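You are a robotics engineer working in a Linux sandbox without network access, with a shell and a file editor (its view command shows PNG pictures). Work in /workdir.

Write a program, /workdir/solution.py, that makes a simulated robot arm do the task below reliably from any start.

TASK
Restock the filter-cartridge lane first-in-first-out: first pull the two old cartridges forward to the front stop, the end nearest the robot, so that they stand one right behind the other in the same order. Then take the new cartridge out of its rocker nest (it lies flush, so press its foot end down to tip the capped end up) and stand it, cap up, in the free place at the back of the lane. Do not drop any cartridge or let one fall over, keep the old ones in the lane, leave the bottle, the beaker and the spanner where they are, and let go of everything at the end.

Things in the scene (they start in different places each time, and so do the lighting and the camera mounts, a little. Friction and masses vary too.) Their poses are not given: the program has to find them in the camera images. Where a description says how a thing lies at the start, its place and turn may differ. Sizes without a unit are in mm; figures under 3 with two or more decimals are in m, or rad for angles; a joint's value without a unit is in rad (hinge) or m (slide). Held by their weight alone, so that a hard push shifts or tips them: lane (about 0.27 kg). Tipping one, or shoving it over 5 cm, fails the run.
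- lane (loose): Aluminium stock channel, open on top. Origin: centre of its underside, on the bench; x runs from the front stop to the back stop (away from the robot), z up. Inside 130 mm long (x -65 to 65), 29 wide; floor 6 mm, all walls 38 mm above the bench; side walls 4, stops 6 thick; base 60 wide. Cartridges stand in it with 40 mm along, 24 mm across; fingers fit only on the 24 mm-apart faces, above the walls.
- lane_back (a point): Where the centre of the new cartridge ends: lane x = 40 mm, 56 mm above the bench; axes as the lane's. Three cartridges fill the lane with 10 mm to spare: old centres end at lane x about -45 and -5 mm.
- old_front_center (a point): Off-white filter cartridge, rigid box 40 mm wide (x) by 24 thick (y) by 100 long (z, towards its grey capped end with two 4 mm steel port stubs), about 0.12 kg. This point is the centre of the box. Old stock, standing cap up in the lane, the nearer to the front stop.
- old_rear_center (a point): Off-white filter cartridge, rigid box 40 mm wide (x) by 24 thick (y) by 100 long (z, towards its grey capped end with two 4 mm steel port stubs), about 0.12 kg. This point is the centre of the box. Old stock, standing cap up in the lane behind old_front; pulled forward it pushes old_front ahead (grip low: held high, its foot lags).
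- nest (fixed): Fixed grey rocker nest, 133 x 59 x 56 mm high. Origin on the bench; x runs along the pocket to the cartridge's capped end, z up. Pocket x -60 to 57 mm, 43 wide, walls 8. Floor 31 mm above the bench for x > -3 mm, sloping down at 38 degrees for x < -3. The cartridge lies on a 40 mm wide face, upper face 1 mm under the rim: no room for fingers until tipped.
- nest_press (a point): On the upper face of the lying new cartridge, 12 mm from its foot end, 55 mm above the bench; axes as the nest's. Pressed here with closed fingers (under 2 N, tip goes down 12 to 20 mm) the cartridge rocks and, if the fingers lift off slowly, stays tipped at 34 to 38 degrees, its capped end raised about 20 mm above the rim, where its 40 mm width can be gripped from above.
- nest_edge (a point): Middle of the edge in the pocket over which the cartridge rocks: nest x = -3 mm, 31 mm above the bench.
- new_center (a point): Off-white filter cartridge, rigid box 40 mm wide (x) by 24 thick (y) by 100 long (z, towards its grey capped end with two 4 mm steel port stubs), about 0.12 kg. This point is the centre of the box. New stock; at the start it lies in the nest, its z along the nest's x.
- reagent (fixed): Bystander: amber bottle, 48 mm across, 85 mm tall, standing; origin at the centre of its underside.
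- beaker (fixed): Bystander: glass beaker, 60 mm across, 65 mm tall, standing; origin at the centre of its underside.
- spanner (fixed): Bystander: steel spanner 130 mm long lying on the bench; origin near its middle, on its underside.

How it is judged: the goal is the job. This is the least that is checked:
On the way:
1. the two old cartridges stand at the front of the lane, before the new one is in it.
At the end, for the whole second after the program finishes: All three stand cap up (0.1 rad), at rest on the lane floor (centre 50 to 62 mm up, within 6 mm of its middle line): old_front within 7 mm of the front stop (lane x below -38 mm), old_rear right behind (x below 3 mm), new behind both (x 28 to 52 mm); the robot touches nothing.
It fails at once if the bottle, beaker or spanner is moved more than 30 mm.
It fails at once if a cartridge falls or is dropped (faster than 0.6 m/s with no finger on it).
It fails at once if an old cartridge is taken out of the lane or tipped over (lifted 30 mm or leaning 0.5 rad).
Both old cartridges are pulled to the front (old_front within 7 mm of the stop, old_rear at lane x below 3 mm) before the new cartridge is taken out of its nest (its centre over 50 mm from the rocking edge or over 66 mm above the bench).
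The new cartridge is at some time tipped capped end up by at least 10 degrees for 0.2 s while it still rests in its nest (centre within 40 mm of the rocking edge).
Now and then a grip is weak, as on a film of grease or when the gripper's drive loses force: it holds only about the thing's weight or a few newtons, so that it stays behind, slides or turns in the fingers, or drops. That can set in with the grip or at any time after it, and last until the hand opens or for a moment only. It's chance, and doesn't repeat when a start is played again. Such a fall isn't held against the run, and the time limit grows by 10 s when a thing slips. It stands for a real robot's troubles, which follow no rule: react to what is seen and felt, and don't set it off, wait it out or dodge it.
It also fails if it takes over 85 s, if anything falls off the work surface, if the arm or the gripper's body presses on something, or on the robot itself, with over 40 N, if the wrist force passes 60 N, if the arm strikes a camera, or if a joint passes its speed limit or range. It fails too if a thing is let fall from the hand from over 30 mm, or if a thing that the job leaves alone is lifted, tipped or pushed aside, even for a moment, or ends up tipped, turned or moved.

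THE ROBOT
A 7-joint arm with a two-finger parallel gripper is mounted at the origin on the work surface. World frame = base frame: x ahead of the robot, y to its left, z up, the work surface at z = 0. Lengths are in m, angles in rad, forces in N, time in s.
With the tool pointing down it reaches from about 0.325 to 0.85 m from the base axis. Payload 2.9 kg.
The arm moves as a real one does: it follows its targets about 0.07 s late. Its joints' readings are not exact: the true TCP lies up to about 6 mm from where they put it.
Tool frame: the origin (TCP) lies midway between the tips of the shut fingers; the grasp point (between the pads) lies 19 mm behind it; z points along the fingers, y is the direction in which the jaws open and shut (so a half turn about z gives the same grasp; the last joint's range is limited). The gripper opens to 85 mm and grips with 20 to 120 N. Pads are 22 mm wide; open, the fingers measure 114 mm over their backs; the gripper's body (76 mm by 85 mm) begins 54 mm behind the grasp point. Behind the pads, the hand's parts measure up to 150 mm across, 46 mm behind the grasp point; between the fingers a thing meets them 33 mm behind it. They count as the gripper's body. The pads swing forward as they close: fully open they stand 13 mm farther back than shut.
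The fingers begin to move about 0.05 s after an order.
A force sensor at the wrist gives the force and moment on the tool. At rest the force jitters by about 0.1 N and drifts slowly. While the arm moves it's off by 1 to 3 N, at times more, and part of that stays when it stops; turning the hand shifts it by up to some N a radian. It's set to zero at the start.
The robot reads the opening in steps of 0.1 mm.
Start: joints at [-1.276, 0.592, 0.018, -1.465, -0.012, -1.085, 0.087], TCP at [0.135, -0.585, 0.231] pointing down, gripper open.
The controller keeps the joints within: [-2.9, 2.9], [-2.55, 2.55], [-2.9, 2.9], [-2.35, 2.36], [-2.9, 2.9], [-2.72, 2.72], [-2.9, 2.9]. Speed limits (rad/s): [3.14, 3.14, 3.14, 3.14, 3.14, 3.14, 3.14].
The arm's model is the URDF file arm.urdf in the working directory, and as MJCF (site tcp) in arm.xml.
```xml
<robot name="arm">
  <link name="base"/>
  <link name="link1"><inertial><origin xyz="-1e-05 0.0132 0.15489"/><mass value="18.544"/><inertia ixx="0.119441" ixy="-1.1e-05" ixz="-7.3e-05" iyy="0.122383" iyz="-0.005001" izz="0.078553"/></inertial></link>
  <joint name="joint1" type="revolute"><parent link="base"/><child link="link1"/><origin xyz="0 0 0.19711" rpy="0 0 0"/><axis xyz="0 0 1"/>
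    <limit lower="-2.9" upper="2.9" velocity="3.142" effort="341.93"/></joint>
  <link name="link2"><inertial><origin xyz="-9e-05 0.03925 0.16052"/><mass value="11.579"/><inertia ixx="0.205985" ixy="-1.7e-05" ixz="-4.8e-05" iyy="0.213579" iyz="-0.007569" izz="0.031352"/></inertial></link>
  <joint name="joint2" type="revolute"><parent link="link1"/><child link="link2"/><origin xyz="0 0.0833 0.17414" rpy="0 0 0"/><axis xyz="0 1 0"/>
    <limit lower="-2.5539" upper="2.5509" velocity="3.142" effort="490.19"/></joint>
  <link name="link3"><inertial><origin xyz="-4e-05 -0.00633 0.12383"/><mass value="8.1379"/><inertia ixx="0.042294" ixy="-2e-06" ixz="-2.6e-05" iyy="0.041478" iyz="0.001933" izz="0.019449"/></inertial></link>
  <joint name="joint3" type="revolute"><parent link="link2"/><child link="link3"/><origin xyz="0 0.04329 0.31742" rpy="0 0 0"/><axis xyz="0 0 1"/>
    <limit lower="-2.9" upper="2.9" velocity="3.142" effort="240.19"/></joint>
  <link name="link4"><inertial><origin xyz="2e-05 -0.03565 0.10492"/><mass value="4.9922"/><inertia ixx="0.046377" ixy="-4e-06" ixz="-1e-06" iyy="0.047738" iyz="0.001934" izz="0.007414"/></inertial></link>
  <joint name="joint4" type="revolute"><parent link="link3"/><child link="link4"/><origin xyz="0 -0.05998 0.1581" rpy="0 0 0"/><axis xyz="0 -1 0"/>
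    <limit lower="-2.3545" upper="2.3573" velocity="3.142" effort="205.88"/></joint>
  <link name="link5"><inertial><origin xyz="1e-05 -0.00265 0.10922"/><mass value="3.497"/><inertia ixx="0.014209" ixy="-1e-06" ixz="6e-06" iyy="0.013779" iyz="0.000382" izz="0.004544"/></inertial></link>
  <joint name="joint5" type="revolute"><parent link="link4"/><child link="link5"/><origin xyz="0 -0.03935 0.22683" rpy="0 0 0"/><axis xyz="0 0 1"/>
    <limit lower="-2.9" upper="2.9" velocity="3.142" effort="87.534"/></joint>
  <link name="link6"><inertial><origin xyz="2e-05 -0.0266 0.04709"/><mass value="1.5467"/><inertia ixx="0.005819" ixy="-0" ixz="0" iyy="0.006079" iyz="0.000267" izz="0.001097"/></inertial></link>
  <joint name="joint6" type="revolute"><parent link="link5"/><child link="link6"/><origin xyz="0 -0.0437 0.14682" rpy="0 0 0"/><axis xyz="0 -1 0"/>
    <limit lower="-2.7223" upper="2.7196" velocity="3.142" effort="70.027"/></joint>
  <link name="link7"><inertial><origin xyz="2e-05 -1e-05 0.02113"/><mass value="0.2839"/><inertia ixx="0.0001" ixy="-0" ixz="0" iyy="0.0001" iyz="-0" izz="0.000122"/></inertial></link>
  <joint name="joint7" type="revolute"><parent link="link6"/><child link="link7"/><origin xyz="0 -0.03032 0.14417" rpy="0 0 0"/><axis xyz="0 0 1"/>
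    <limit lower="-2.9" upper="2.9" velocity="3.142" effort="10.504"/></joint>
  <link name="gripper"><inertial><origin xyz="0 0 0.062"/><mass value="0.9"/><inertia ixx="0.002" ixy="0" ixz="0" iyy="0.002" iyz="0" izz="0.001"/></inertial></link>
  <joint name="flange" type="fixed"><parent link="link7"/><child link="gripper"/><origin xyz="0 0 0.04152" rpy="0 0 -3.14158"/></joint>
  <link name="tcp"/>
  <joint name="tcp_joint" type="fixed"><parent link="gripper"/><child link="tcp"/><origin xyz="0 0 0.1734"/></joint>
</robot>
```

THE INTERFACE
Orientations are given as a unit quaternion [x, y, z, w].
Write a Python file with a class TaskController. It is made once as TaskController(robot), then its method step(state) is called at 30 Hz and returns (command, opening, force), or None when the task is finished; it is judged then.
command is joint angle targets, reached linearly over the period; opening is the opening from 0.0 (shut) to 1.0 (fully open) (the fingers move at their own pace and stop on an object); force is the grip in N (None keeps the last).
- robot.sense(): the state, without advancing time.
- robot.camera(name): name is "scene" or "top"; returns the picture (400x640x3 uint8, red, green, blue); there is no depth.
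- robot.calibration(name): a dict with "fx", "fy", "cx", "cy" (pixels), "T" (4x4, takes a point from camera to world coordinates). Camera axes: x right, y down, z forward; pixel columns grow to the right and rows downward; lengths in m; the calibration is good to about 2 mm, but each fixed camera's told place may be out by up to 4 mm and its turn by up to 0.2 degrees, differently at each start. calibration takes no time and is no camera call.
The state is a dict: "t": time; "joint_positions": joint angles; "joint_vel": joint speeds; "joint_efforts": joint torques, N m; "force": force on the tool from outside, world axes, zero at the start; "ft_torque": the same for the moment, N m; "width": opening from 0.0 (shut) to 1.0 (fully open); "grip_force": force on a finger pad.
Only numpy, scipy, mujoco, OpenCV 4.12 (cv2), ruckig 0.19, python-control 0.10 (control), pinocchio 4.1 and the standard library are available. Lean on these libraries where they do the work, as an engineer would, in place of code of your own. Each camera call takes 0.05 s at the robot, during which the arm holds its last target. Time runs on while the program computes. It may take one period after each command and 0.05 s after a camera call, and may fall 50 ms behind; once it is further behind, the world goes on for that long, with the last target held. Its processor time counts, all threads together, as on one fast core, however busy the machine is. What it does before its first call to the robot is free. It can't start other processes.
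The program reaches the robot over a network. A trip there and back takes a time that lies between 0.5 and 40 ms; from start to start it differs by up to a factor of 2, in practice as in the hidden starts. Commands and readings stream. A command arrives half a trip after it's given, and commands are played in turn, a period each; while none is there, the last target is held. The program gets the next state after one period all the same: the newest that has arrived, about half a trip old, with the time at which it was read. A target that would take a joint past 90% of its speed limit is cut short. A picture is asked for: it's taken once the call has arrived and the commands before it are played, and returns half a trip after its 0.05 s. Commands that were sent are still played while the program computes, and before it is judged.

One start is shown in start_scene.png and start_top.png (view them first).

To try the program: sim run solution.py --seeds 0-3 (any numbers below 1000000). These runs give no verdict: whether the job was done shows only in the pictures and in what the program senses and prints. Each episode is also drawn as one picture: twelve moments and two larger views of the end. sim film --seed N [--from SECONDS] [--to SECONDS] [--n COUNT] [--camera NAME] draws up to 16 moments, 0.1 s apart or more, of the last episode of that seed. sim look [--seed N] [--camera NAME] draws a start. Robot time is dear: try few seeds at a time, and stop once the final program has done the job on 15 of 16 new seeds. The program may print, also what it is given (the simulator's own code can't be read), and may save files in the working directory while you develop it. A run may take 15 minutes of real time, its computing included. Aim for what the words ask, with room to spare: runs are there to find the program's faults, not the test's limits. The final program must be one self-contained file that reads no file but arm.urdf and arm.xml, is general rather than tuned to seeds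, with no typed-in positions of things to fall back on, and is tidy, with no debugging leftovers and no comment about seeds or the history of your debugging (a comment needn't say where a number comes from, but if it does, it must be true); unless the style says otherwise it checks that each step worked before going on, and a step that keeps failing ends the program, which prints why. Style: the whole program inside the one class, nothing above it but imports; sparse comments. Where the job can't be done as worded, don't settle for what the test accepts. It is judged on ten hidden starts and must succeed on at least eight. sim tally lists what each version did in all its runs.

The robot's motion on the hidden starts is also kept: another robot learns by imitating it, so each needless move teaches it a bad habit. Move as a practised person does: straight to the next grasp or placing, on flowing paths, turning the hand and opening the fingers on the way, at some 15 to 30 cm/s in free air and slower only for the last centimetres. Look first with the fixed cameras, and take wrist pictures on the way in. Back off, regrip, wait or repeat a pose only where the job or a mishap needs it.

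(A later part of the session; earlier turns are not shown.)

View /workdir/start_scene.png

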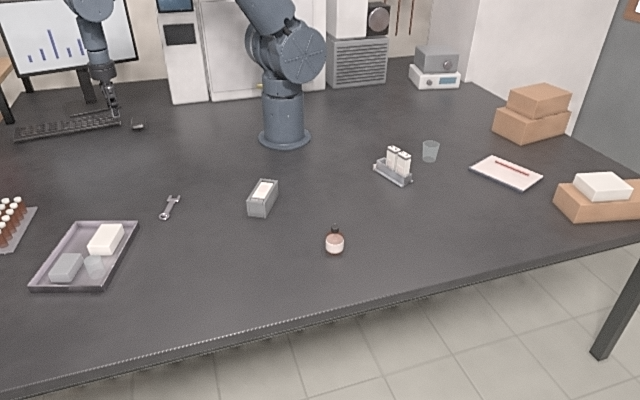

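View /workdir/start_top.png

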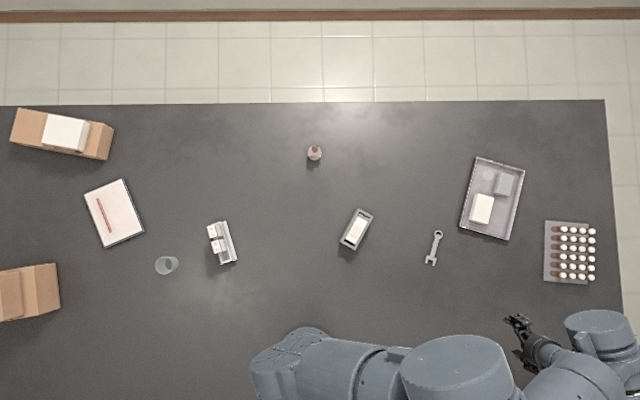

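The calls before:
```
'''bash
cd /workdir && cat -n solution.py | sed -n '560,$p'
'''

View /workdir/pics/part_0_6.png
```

```text
   560	        for _ in range(rounds):
   561	            now = self.forward(q)
   562	            mujoco.mj_comPos(self.model, self.data)
   563	            mujoco.mj_jacSite(self.model, self.data, J[:3], J[3:], 0)
   564	            turn = now[:3, :3] @ pose[:3, :3].T
   565	            error = np.r_[pose[:3, 3] - now[:3, 3], 0.5 * (turn.T - turn)[[2, 0, 1], [1, 2, 0]]]
   566	            q = q + ease * (J.T @ np.linalg.solve((J * ease) @ J.T + 1e-5 * np.eye(6), error))
   567	        return q
   568	
   569	    def within_limits(self, q, margin):
   570	        return np.all(np.abs(q) < self.model.jnt_range[:, 1] - margin) and np.all(q[..., 3] < -0.3 - margin)
   571	
   572	    def effort(self, poses):
   573	        """Joint travel needed to pass through the poses; infinite if out of reach or too low for the wrist."""
   574	        q, travel = self.q, 0.0
   575	        for a, b in zip([self.commanded()] + poses, poses):
   576	            for share in np.linspace(0.125, 1, 8):
   577	                last, q = q, self.inverse(self.blend(a, b, share), q, 3)
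   578	                travel += np.abs(q - last).max()
   579	                if not self.within_limits(q, 0.1) or self.data.xpos[4:7, 2].min() < 0.22:
   580	                    return np.inf
   581	        return travel
   582	
   583	    def plan(self, legs, ref):
   584	        """Joint targets per period, with their leg numbers, that take the frame ref (fixed in the tool)
   585	        along legs of (end pose, speed, radius by which the corner is rounded)."""
   586	        start = self.commanded() @ ref
   587	        poses = np.array([start] + [leg[0] for leg in legs])
   588	        origin = Rotation.from_matrix(start[:3, :3])
   589	        knots = np.c_[poses[:, :3, 3], self.TURN_RADIUS * (Rotation.from_matrix(poses[:, :3, :3]) * origin.inv()).as_rotvec()]
   590	        lengths = np.maximum(np.linalg.norm(np.diff(knots, axis=0), axis=1), 1e-5)
   591	        marks = np.r_[0, np.cumsum(lengths)]
   592	        s = np.linspace(0, marks[-1], int(marks[-1] / 0.0005) + 5)
   593	        leg = np.clip(np.searchsorted(marks, s) - 1, 0, len(legs) - 1)
   594	        path = np.column_stack([np.interp(s, marks, k) for k in knots.T])
   595	        bends = np.diff(np.diff(knots, axis=0) / lengths[:, None], axis=0)
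   596	        for i, bend in enumerate(bends):
   597	            radius = max(min(legs[i][2], lengths[i], lengths[i + 1]), 1e-6)
   598	            path += np.outer(np.maximum(radius - np.abs(s - marks[i + 1]), 0) ** 2 / (4 * radius), bend)
   599	
   600	        ds = np.maximum(np.linalg.norm(np.diff(path, axis=0), axis=1), 1e-9)
   601	        curvature = np.r_[0, np.linalg.norm(np.diff(np.diff(path, axis=0) / ds[:, None], axis=0), axis=1) / ds[1:], 0]
   602	        v2 = np.minimum(np.array([item[1] for item in legs])[leg] ** 2, self.ACCELERATION / (curvature + 1e-6))
   603	        v2[[0, -1]] = 0
   604	        gain = 2 * self.ACCELERATION * np.r_[0, np.cumsum(ds)]
   605	        v2 = np.minimum(np.minimum.accumulate(v2 - gain) + gain, np.minimum.accumulate((v2 + gain)[::-1])[::-1] - gain)
   606	        v = np.sqrt(np.maximum(v2, 1e-12))
   607	        times = np.r_[0, np.cumsum(2 * ds / (v[1:] + v[:-1]))]
   608	        ticks = np.arange(0, times[-1] + self.DT, self.DT)
   609	        points = np.column_stack([np.interp(ticks, times, p) for p in path.T])
   610	        targets = np.tile(np.eye(4), (len(ticks), 1, 1))
   611	        targets[:, :3, 3] = points[:, :3]
   612	        targets[:, :3, :3] = (Rotation.from_rotvec(points[:, 3:] / self.TURN_RADIUS) * origin).as_matrix()
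   613	        joints = [self.q]
   614	        for target in targets[1:] @ np.linalg.inv(ref):
   615	            joints.append(self.inverse(target, joints[-1]))
   616	        joints = np.array(joints)
   617	        if not self.within_limits(joints, 0.02):
   618	            raise self.Mishap("a move lies out of the arm's reach")
   619	
   620	        slowed = np.r_[0, np.cumsum(np.maximum(self.DT, np.abs(np.diff(joints, axis=0)).max(1) / self.JOINT_SPEED))]
   621	        clock = np.arange(0, slowed[-1] + 2.5 * self.DT, self.DT)
   622	        joints = gaussian_filter1d(np.column_stack([np.interp(clock, slowed, j) for j in joints.T]), 1.3, 0, mode="nearest", radius=2)
   623	        return joints, leg[np.searchsorted(times, np.interp(clock, slowed, ticks)).clip(0, len(leg) - 1)]
   624	
   625	    def move(self, legs, ref=np.eye(4), fingers=None, touch=None, until=None, holding=None):
   626	        """Follows the legs. fingers maps a leg's number to the opening ordered as it begins. Gives True if
   627	        the move was ended by support from below (from leg number touch on) or by until().
   628	        holding is the size of what is carried."""
   629	        joints, numbers = self.plan(legs, ref)
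   630	        forces, start = [self.state["force"]], self.felt()
   631	        for i, number in enumerate(numbers):
   632	            self.opening = (fingers or {}).get(number, self.opening)
   633	            forces.append(self.state["force"])
   634	            push = forces[-1] - np.median(forces[-12:-1], axis=0)
   635	            if touch is not None and number >= touch and push[2] > 2.8:
   636	                yield from self.give_way(np.array([0, 0, 1]), 0.0006)
   637	                return True
   638	            if until and until():
   639	                return True
   640	            if i > 12 and np.linalg.norm(push) > 14:
   641	                yield from self.give_way(push / np.linalg.norm(push), 0.003)
   642	                raise self.Mishap("the hand ran into something")
   643	            if holding and number < 2 and self.weak() and 0 < self.commanded()[2, 3] - start[2, 3] < 0.016:
   644	                yield from self.give_way(np.array([0, 0, 1]), 0.001)
   645	                raise self.WeakGrip("the grip is weak")
   646	            if holding and self.width() < holding - 0.008:
   647	                for ahead in (0, 1, 2, 2, 3):
   648	                    self.q = joints[min(i + ahead, len(joints) - 1)]
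   649	                    yield
   650	                self.new = self.felt() @ ref
   651	                raise self.Mishap("the cartridge slipped from the fingers")
   652	            self.q = joints[i]
   653	            yield
   654	        return False
   655	
   656	    def give_way(self, direction, extra):
   657	        """Takes back the part of the command that the hand has not yet followed into a contact."""
   658	        pose = self.commanded()
   659	        pose[:3, 3] += direction * ((self.felt() - pose)[:3, 3] @ direction + extra)
   660	        self.q = self.inverse(pose, self.q)
   661	        yield from self.pause(0.07)
   662	
   663	    def pause(self, seconds):
   664	        for _ in range(round(seconds / self.DT)):
   665	            yield
   666	
   667	    def grip(self, size, pose=None):
   668	        """Closes gently on a thing of that size, once the hand has settled on pose."""
   669	        start, goal = self.q, self.q if pose is None else self.inverse(pose, self.q, 3)
   670	        settled, stalled = False, 0
   671	        for tick in range(1, 60):
   672	            self.q = start + (goal - start) * (0.5 - 0.5 * np.cos(np.pi * min(tick / 6, 1)))
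   673	            settled = settled or tick > 16 or np.linalg.norm((self.felt() - self.forward(goal))[:3, 3]) < 0.0015
   674	            self.opening = max(0.0 if settled else size + 0.007, min(self.opening - 0.07 * self.DT, size + 0.016))
   675	            yield
   676	            stalled += self.opening < size - 0.012
   677	            if self.state["grip_force"] > 0.8 * self.GRIP or stalled > 8:
   678	                break
   679	        self.opening = 0.0
   680	        print("DBG grip", self.width(), self.state["grip_force"], self.state["force"], self.state["t"])
   681	        if abs(self.width() - size) > 0.004:
   682	            raise self.Mishap("the fingers did not close on the cartridge")
   683	
   684	    def take(self, size, carry, pose=None):
   685	        """Grips the new cartridge and does carry(); a grip that weakens as it lifts off is set back and renewed."""
   686	        for _ in range(3):
   687	            yield from self.grip(size, pose)
   688	            gripped = self.q
   689	            try:
   690	                return (yield from carry())
   691	            except self.WeakGrip:
   692	                print(f"Weak grip at {self.state['t']:.1f} s; gripping again.")
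   693	                pose = self.forward(gripped)
   694	                if self.width() > size - 0.003:
   695	                    yield from self.move([(pose, 0.03, 0)], touch=0)
   696	                yield from self.release(size + 0.024, size + 0.016)
   697	                yield from self.move([(pose, 0.05, 0)], touch=0)
   698	        raise self.Mishap("the grip stays weak")
   699	
   700	    def release(self, opening, enough):
   701	        self.opening = opening
   702	        for _ in range(20):
   703	            yield
   704	            if self.width() > enough:
   705	                break
   706	
   707	    def route(self, above):
   708	        """Legs from wherever the hand is, over everything on the bench, to the pose above."""
   709	        here, legs = self.commanded(), []
   710	        if here[2, 3] < self.CLEAR_HEIGHT - 0.01:
   711	            here = self.raised(here, self.CLEAR_HEIGHT - here[2, 3])
   712	            legs.append((here, self.FAST, 0.03))
   713	        middle = self.blend(here, above, 0.5)
   714	        radius = np.linalg.norm(middle[:2, 3])
   715	        if radius < 0.43 and np.linalg.norm(above[:2, 3] - here[:2, 3]) > 0.3:
   716	            middle[:2, 3] *= 0.46 / radius
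   717	            legs.append((middle, self.FAST, 0.3))
   718	        return legs + [(above, self.FAST, 0.04)]
   719	
   720	    def rise(self):
   721	        here = self.commanded()
   722	        if here[2, 3] < self.CLEAR_HEIGHT - 0.01:
   723	            yield from self.move([(self.raised(here, 0.003), 0.06, 0), (self.raised(here, self.CLEAR_HEIGHT - here[2, 3]), 0.2, 0)])
   724	
   725	    # ---- the job
   726	
   727	    def pull_forward(self):
   728	        """Draws the rear cartridge along, just off the floor, until the front one is felt to meet the stop."""
   729	        lane, (x, y, _) = self.lane_pose(), self.olds[1]
   730	        legs = self.route(self.downward(lane, x, y, self.CLEAR_HEIGHT))
   731	        grasp = self.downward(lane, x, y, self.HOLD_HEIGHT)
   732	        yield from self.move(legs + [(self.raised(grasp, 0.012), 0.16, 0), (grasp, 0.06, 0)], fingers={len(legs) - 1: 0.058})
   733	        self.see_hand(self.picture("scene"))
   734	        yield from self.grip(0.024, grasp)
   735	        moments = []
   736	
   737	        def stopped():
   738	            # The wrist moment is far quieter than the force.
   739	            moments.append(-self.state["ft_torque"] @ lane[:3, 1])
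   740	            near = (self.felt() - lane)[:3, 3] @ lane[:3, 0] < 0
   741	            return self.weak() or near and min(moments[-2:]) > np.median(moments[-14:-3]) + 0.13
   742	
   743	        height, slow = self.HOLD_HEIGHT + 0.003, min(0.005, x - 0.003)
   744	        felt = yield from self.move([(self.downward(lane, x, y, height), 0.025, 0.001), (self.downward(lane, slow, 0, height), 0.055, 0),
   745	                                     (self.downward(lane, -0.011, 0, height - 0.002), 0.022, 0)], until=stopped)
   746	        felt = felt and not self.weak()
   747	        print("DBG pulled", felt, (np.linalg.inv(lane) @ self.felt())[:3, 3] * 1e3)
   748	        yield from self.give_way(lane[:3, 0], 0)
   749	        yield from self.release(0.054, 0.04)
   750	        if felt:
   751	            self.olds = np.array([[-0.045, 0, 0], [-0.005, 0, 0]])
   752	        else:
   753	            yield from self.rise()
   754	            self.see_olds([self.picture("scene")])
   755	            if not self.olds_at_front():
   756	                raise self.Mishap("the old cartridges did not come to the front stop")
   757	
   758	    def tip_new(self, deeper):
   759	        """Presses the foot end down along its own arc, then brings the open fingers astride the raised end."""
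   760	        def at(x, z):
   761	            return self.downward(self.nest, x, 0, z)
   762	
   763	        legs = self.route(at(-0.034, self.CLEAR_HEIGHT))
   764	        yield from self.move(legs + [(at(-0.034, 0.066), 0.18, 0), (at(-0.035, 0.057), 0.04, 0.002), (at(-0.042, 0.049), 0.03, 0.003),
   765	                                     (at(-0.044, 0.042 - deeper), 0.03, 0)], fingers={len(legs) - 1: 0.0})
   766	        print("DBG press", self.state["force"], (np.linalg.inv(self.nest) @ self.felt())[:3, 3])
   767	        self.new = self.nest @ self.in_nest(self.TIPPED, -0.002)
   768	        view = self.picture("scene")
   769	        self.see_hand(view)
   770	        self.see_olds([view])
   771	        yield from self.move([(self.raised(self.commanded(), 0.006), 0.025, 0), (at(-0.042, 0.066), 0.1, 0.005), (at(-0.038, 0.086), 0.1, 0.015),
   772	                              (at(0.018, 0.08), 0.12, 0.02), (at(0.018, 0.06), 0.05, 0)], fingers={2: 0.062}, touch=4)
   773	
   774	    def fallen_grasps(self, size, tilts, stations):
   775	        """Grasps across a lying or leaning cartridge, as (cost, pose), best first; the hand tilts towards the cap."""
   776	        axis, obstacles, grasps = self.new[:3, 2], self.obstacles(), []
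   777	        heading, rise = np.arctan2(axis[1], axis[0]), np.arcsin(axis[2])
   778	        for tilt in tilts:
   779	            for station in stations:
   780	                pose = self.frame(*(self.new[:3, 3] + station * axis), heading, np.pi + tilt) @ self.frame(z=0.006)
   781	                in_nest = np.all(np.abs(np.linalg.solve(self.nest, pose[:, 3])[:2]) < [0.075, 0.03])
   782	                sunk = 0.056 * in_nest + 0.004 + 0.011 * np.sin(tilt) - pose[2, 3]
   783	                if sunk > 0.016:
   784	                    continue
   785	                pose = self.raised(pose, max(sunk, 0))
   786	                hand = self.hand_solid(pose, size + 0.018)
   787	                points = np.concatenate([hand.reshape(-1, 3), hand.mean(1)])
   788	                gap = np.maximum(cdist(points[:, :2], obstacles[:, :2]) - 0.008, points[:, 2:] - obstacles[:, 2]).min()
   789	                cost = 1000 * max(0.004 - gap, 0) + abs(tilt + rise - np.pi / 4) + 15 * abs(station - stations[0]) + 30 * max(sunk, 0)
   790	                grasps += [(cost, pose), (cost, pose @ self.frame(yaw=np.pi))]
   791	        return sorted(grasps, key=lambda grasp: grasp[0])
   792	
   793	    def reach_fallen(self):
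   794	        """Brings the open fingers astride a cartridge that lies or leans somewhere. Gives its size between
   795	        them, and whether it must first be laid down elsewhere because it cannot be righted from here."""
< truncated lines 237-259 >
...rom the lane, or lying with the cap pointing away from it."""
   819	        lane, obstacles, places = self.lane_pose(), self.obstacles(), []
   820	        slot, extra = (lane @ [0.04, 0, 0, 1])[:2], 0.03 * lying
   821	        crowded = cv2.blur((self.busy["scene"] | self.silhouette(self.cameras["scene"], self.fixtures(), 1)).astype(np.float32), (17, 31))
   822	        for side in (-1, 1):
   823	            outwards = side * lane[:3, 1]
   824	            poses = self.resting(0, 0, 0, self.lane[2] + side * np.pi / 2, np.pi / 2 * (not lying), np.arange(4) * np.pi / 2)
   825	            pose = poses[((poses @ hold)[:, :3, 2] @ ([0, 0, 1] if lying else outwards)).argmin()]
   826	            points = np.mgrid[-0.15:0.12:19j, 0.1 + extra:0.175 + extra:6j].reshape(2, -1).T @ [lane[:3, 0], outwards]
   827	            points += lane[:3, 3] - [0, 0, self.lowest(pose)]
   828	            xy = points[:, :2]
   829	            wrist = np.linalg.norm(xy + 0.28 * outwards[:2], axis=1)
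   830	            u, v = np.rint(self.project(self.cameras["scene"], points)).astype(int).T
   831	            cost = (np.linalg.norm(xy - self.new[:2, 3], axis=1) + 1.5 * np.linalg.norm(xy - slot, axis=1)
   832	                    + 12 * np.maximum(obstacles[:, 3] + extra - cdist(xy, obstacles[:, :2]), 0).max(1) + 0.3 * crowded[v, u]
   833	                    + 3 * np.maximum(np.abs(wrist - 0.57) - 0.15, 0)
   834	                    + 10 * np.maximum(np.abs(np.linalg.norm(xy, axis=1) - 0.55) - 0.16, 0))
   835	            pose[:3, 3] = points[cost.argmin()]
   836	            places.append((cost.min(), pose))
   837	        return [pose for cost, pose in sorted(places, key=lambda place: place[0]) if cost < 1.1]
   838	
   839	    def set_down(self, size, lying):
   840	        """Lifts the gripped cartridge and stands (or lays) it on the bench, still gripped."""
   841	        hold = np.linalg.inv(self.new) @ self.commanded()
   842	        ref = np.linalg.inv(hold)
   843	        place = next((p for p in self.free_places(hold, lying) if self.effort([p @ hold]) < np.inf), None)
   844	        if place is None:
   845	            raise self.Mishap("no free place for the cartridge is in reach")
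   846	        print("DBG place", (np.linalg.inv(self.lane_pose()) @ place)[:3, 3])
   847	        height = max(self.tallest_between(self.new, place, 0.055) + 0.07, self.new[2, 3] + 0.04, 0.085)
   848	        lifted = self.frame(*(0.02 * self.new[:2, 2]), height + 0.008 - self.new[2, 3]) @ self.new
   849	        over = self.blend(lifted, place, 0.9)
   850	        over[:3, 3] = *place[:2, 3], height
   851	        legs = [(self.blend(self.new, lifted, 0.07), 0.035, 0), (lifted, 0.18, 0.02), (over, self.FAST, 0.04), (self.raised(place, 0.018), 0.16, 0)]
   852	        for _ in range(3):
   853	            touched = yield from self.move(legs + [(self.raised(place, 0.004), 0.03, 0), (self.raised(place, -0.012), 0.014, 0)],
   854	                                           ref, touch=len(legs) - 1, holding=size)
   855	            print("DBG stood", touched, (self.felt() @ ref)[:3, 3])
   856	            if lying:
   857	                self.new = place
   858	                return
   859	            self.new = self.see_lean(ref, touched)
   860	            if self.new[2, 2] > np.cos(0.14) and self.lowest(self.new) < 0.004:
   861	                self.new = self.frame(*(self.new @ [0, 0, -0.05, 1])[:2], 0.05, np.arctan2(self.new[1, 0], self.new[0, 0]))
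   862	                return
   863	            print("The cartridge has moved in the fingers; righting it.")
   864	            ref = np.linalg.inv(self.felt()) @ self.new
   865	            if self.effort([place @ np.linalg.inv(ref)]) == np.inf:
   866	                place, lying = self.free_places(np.linalg.inv(ref), True)[0], True
   867	            legs = [(self.raised(self.new, 0.025 + 0.06 * lying), 0.08, 0.01), (self.raised(place, 0.02 + 0.1 * lying), 0.12, 0.004),
   868	                    (self.raised(place, 0.018), 0.12, 0)]
   869	        raise self.Mishap("the cartridge does not stand upright")
   870	
   871	    def swivel(self):
   872	        """Lets go of the standing cartridge and turns the hand about its top, onto the wide faces."""
   873	        grasp, pads = self.downward(self.new, 0, 0, 0.014), self.frame(z=-0.019)
   874	        if self.effort([grasp]) == np.inf:
   875	            grasp = grasp @ self.frame(yaw=np.pi)
   876	        yield from self.release(self.STROKE, 0.058)
   877	        yield from self.move([(self.blend(self.commanded(), grasp, 0.85) @ pads, self.FAST, 0.01), (grasp @ pads, 0.12, 0)],
   878	                             pads, fingers={1: 0.056})
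   879	        return grasp
   880	
   881	    def reach_standing(self):
   882	        grasp = self.downward(self.new, 0, 0, 0.014)
   883	        legs = self.route(self.raised(grasp, 0.075))
   884	        yield from self.move(legs + [(self.raised(grasp, 0.012), 0.14, 0), (grasp, 0.05, 0)], fingers={0: 0.066})
   885	        self.see_hand(self.picture("scene"))
   886	        return grasp
   887	
   888	    def see_hold(self):
   889	        """Pose, in the tool frame, of the cartridge that has just been gripped where it stands."""
   890	        view = self.picture("scene")
   891	        things, hand, tool = self.fixtures(), self.hand_now(), self.felt()
   892	        yaw = np.arctan2(tool[1, 0], tool[0, 0])
   893	        p, misfit = self.fit([view], lambda p, _: (self.solid(self.frame(*p[:2], self.new[2, 3], yaw), self.CARTRIDGE), things, hand + [*p[2:], 0]),
   894	                             np.r_[tool[:2, 3], 0, 0], [0.004, 0.004, 0.002, 0.002], (1.2, 0.8, 0.5, 0))
   895	        self.new = self.frame(*p[:2], self.new[2, 3], yaw)
   896	        self.bias[:2] += tool[:2, 1] * ((p[:2] - tool[:2, 3]) @ tool[:2, 1])
   897	        print("DBG regrip", self.bias * 1e3, (p[:2] - tool[:2, 3]) @ tool[:2, :2] * 1e3, misfit)
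   898	        return np.linalg.inv(self.felt()) @ self.new
   899	
   900	    def see_slip(self, ref):
   901	        """Gives ref anew for a cartridge that may have slid or turned in the fingers above the lane."""
   902	        view = self.picture("scene")
   903	        nest, hand, tool = self.solid(self.nest, self.NEST), self.hand_now(), self.felt()
   904	        across = self.across_view(tool[:3, 3])
   905	
   906	        def slipped(slide, turn):
   907	            return self.frame(z=slide - 0.015, pitch=turn) @ self.frame(z=0.015) @ ref
   908	
   909	        def scene(p, _):
   910	            held = self.solid(tool @ slipped(*p[:2]), self.CARTRIDGE) + p[2] * across
   911	            return np.concatenate([held, self.lane_solid(p[3:], self.olds)]), nest, hand
   912	
   913	        window = self.solid(tool @ ref, np.array([[-0.045, -0.015, -0.08, 0.045, 0.015, 0.055]]))
   914	        trials = [np.r_[slide, turn, 0, self.lane] for slide in (0, 0.007, 0.014, 0.021) for turn in np.linspace(-0.3, 0.3, 7)]
   915	        start = min(trials, key=lambda p: self.misfit(view, window, *scene(p, 0)))
   916	        p, misfit = self.fit([view], scene, start, [0.004, 0.05, 0.002, 0.002, 0.002, 0])
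   917	        print("DBG hover", start[:2], p[:3] * 1e3, (p[3:] - self.lane) * 1e3, misfit)
   918	        self.bias += p[2] * across
   919	        self.lane = p[3:]
   920	        return slipped(*p[:2])
   921	
   922	    def insert(self):
   923	        """Carries the cartridge in from the side, behind the old ones, and lowers it into the free place."""
   924	        ref = self.see_hold()
   925	        start = self.commanded() @ ref
   926	        flip = np.pi * (self.downward(self.lane_pose(), 0, 0, 0)[:3, 0] @ self.lane_pose()[:3, 0] < 0)
   927	
   928	        def slot(x, y, foot):
   929	            return self.lane_pose() @ self.frame(x, y, foot + 0.05, flip)
   930	
   931	        beside = slot(0.052, np.copysign(0.05, np.linalg.solve(self.lane_pose(), start)[1, 3]), 0)
   932	        foot = max(self.tallest_between(start, beside, 0.03) + 0.02, 0.068)
   933	        legs = [(self.raised(start, 0.004), 0.035, 0), (self.raised(start, foot - self.lowest(start)), 0.2, 0.03),
   934	                (self.raised(beside, foot), 0.22, 0.03), (slot(0.046, 0, 0.068), 0.16, 0.012)]
   935	        for x, y in ((0.04, 0), (0.038, 0), (0.038, 0.0025), (0.038, -0.0025), (0.034, 0)):
   936	            yield from self.move(legs + [(slot(x, y, 0.048), 0.06, 0.003), (slot(x, y, 0.035), 0.025, 0), (slot(0.04, y, 0.01), 0.055, 0),
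   937	                                         (slot(0.04, y, 0.002), 0.012, 0)], ref, touch=len(legs) + 1, holding=0.024)
   938	            self.new = self.felt() @ ref
   939	            print("DBG placed", self.lowest(self.new))
   940	            if self.lowest(self.new) < 0.012:
   941	                return
   942	            ref, legs = self.see_slip(ref), []
   943	            self.new = self.felt() @ ref
   944	            if self.lowest(self.new) < 0.02 and self.new[2, 2] > 0.98:
   945	                return
   946	            print("The cartridge met the lane's rim; trying again.")
   947	            yield from self.move([(self.raised(self.commanded(), 0.01), 0.04, 0)])
   948	        raise self.Mishap("the cartridge does not enter the lane")
   949	
   950	    def check_lane(self):
   951	        """True if the new cartridge is seen standing in the lane; measures the old ones too."""
   952	        view = self.picture("scene")
   953	        nest, hand = self.solid(self.nest, self.NEST), self.hand_now()
   954	
   955	        def row(p):
   956	            return np.array([[p[2] - 0.04, 0, 0], [p[2], p[3], 0], [p[4], p[5], 0]])
   957	
   958	        p, misfit = self.fit([view], lambda p, _: (self.lane_solid([*p[:2], self.lane[2]], row(p)), nest, hand),
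   959	                             np.r_[self.lane[:2], self.olds[1, :2], 0.04, 0], [0.002, 0.002] + [0.003, 0.001] * 2)
   960	        self.lane[:2], self.olds = p[:2], row(p)[:2]
   961	        full = self.lane_solid(self.lane, row(p))
   962	        misfits = [self.misfit(view, full, boxes, nest, hand) for boxes in (full, self.lane_solid(self.lane, self.olds))]
   963	        print("DBG end", p * 1e3, misfit, np.round(misfits))
   964	        return misfits[0] < misfits[1] and 0.028 < p[4] < 0.052
   965	
   966	    def stock_new(self, attempt):
   967	        """Takes the new cartridge from wherever it is into the lane; True once it is seen there."""
   968	        in_lane, in_nest = (np.linalg.solve(base, self.new) for base in (self.lane_pose(), self.nest))
   969	        upright = self.new[2, 2] > 0.97
   970	        if not (upright and abs(in_lane[0, 3] - 0.04) < 0.02 and abs(in_lane[1, 3]) < 0.01):
   971	            if upright:
   972	                grasp = yield from self.reach_standing()
   973	            else:
   974	                if np.linalg.norm(in_nest[:3, 3] - [0, 0, 0.043]) < 0.012 and abs(in_nest[2, 2]) < 0.12:
   975	                    yield from self.tip_new(min(0.0015 * attempt, 0.003))
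   976	                    if not self.olds_at_front():
   977	                        return False
   978	                    size, lying = 0.04, False
   979	                else:
   980	                    size, lying = yield from self.reach_fallen()
   981	                yield from self.take(size, lambda: self.set_down(size, lying))
   982	                if self.new[2, 2] < 0.5:
   983	                    yield from self.release(size + 0.022, size + 0.014)
   984	                    return False
   985	                grasp = yield from self.swivel()
   986	            yield from self.take(0.024, self.insert, grasp)
   987	            yield from self.release(0.05, 0.034)
   988	            yield from self.rise()
   989	        if not self.check_lane():
   990	            raise self.Mishap("the new cartridge is not seen in the lane")
   991	        return True
   992	
   993	    def recover(self):
   994	        """Sets down what is still held, swings out of the top camera's way and looks for the new cartridge."""
   995	        if self.state["grip_force"] > 0.3 * self.GRIP and 0.02 < self.width() < 0.044 and self.state["force"][2] < 2:
   996	            here = self.commanded()
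   997	            yield from self.move([(self.raised(here, min(0.02 - here[2, 3], -0.001)), 0.025, 0)], touch=0)
   998	        if self.width() > 0.015:
   999	            yield from self.release(min(self.width() + 0.025, self.STROKE), min(self.width() + 0.015, 0.08))
  1000	        bearing = np.arctan2(self.new[1, 3], self.new[0, 3])
  1001	        aside = self.downward(self.frame(yaw=bearing + np.copysign(0.65, bearing)), 0.44, 0, 0.2)
  1002	        yield from self.move(self.route(aside))
  1003	        self.new = self.find_new()
  1004	        print("DBG at", self.new[:3, 3], self.new[:3, 2], self.new[:3, 0])
  1005	
  1006	    def restock(self):
  1007	        self.survey()
  1008	        stocked, mishaps = False, 0
  1009	        for _ in range(10):
  1010	            pulling = not self.olds_at_front()
  1011	            if stocked and not pulling:
  1012	                print("Done: the lane is restocked.")
  1013	                return
  1014	            try:
  1015	                if pulling:
  1016	                    yield from self.pull_forward()
  1017	                else:
  1018	                    stocked = yield from self.stock_new(mishaps)
  1019	            except self.Mishap as reason:
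  1020	                print(f"Mishap at {self.state['t']:.1f} s: {reason}.")
  1021	                mishaps += 1
  1022	                if mishaps > 4:
  1023	                    raise
  1024	                if pulling:
  1025	                    yield from self.release(0.054, 0.04)
  1026	                else:
  1027	                    yield from self.recover()
  1028	        raise self.Mishap("the job does not come to an end")
  1029	
  1030	    def friction_lead(self):
  1031	        """Offset that takes up each joint's friction as it changes direction. It fades in slow
  1032	        motion, where the arm's own servo takes over."""
  1033	        change, self.last_q = self.q - self.last_q, self.q
  1034	        self.heading = np.clip(self.heading + change / 0.0008, -1, 1)
  1035	        lead = self.JOINT_FRICTION * self.heading - self.absorbed
  1036	        if np.abs(change).max() < 0.3 * self.DT:
  1037	            self.absorbed += lead * self.DT / 0.25
  1038	        return lead
  1039	
  1040	    def step(self, state):
  1041	        self.state = state
  1042	        if self.q is None:
  1043	            self.q = self.last_q = np.array(state["joint_positions"])
  1044	        try:
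  1045	            next(self.job)
  1046	        except StopIteration:
  1047	            return None
  1048	        except self.Mishap as reason:
  1049	            print(f"Giving up: {reason}.")
  1050	            return None
  1051	        return self.q + self.friction_lead(), self.opening / self.STROKE, self.GRIP
```

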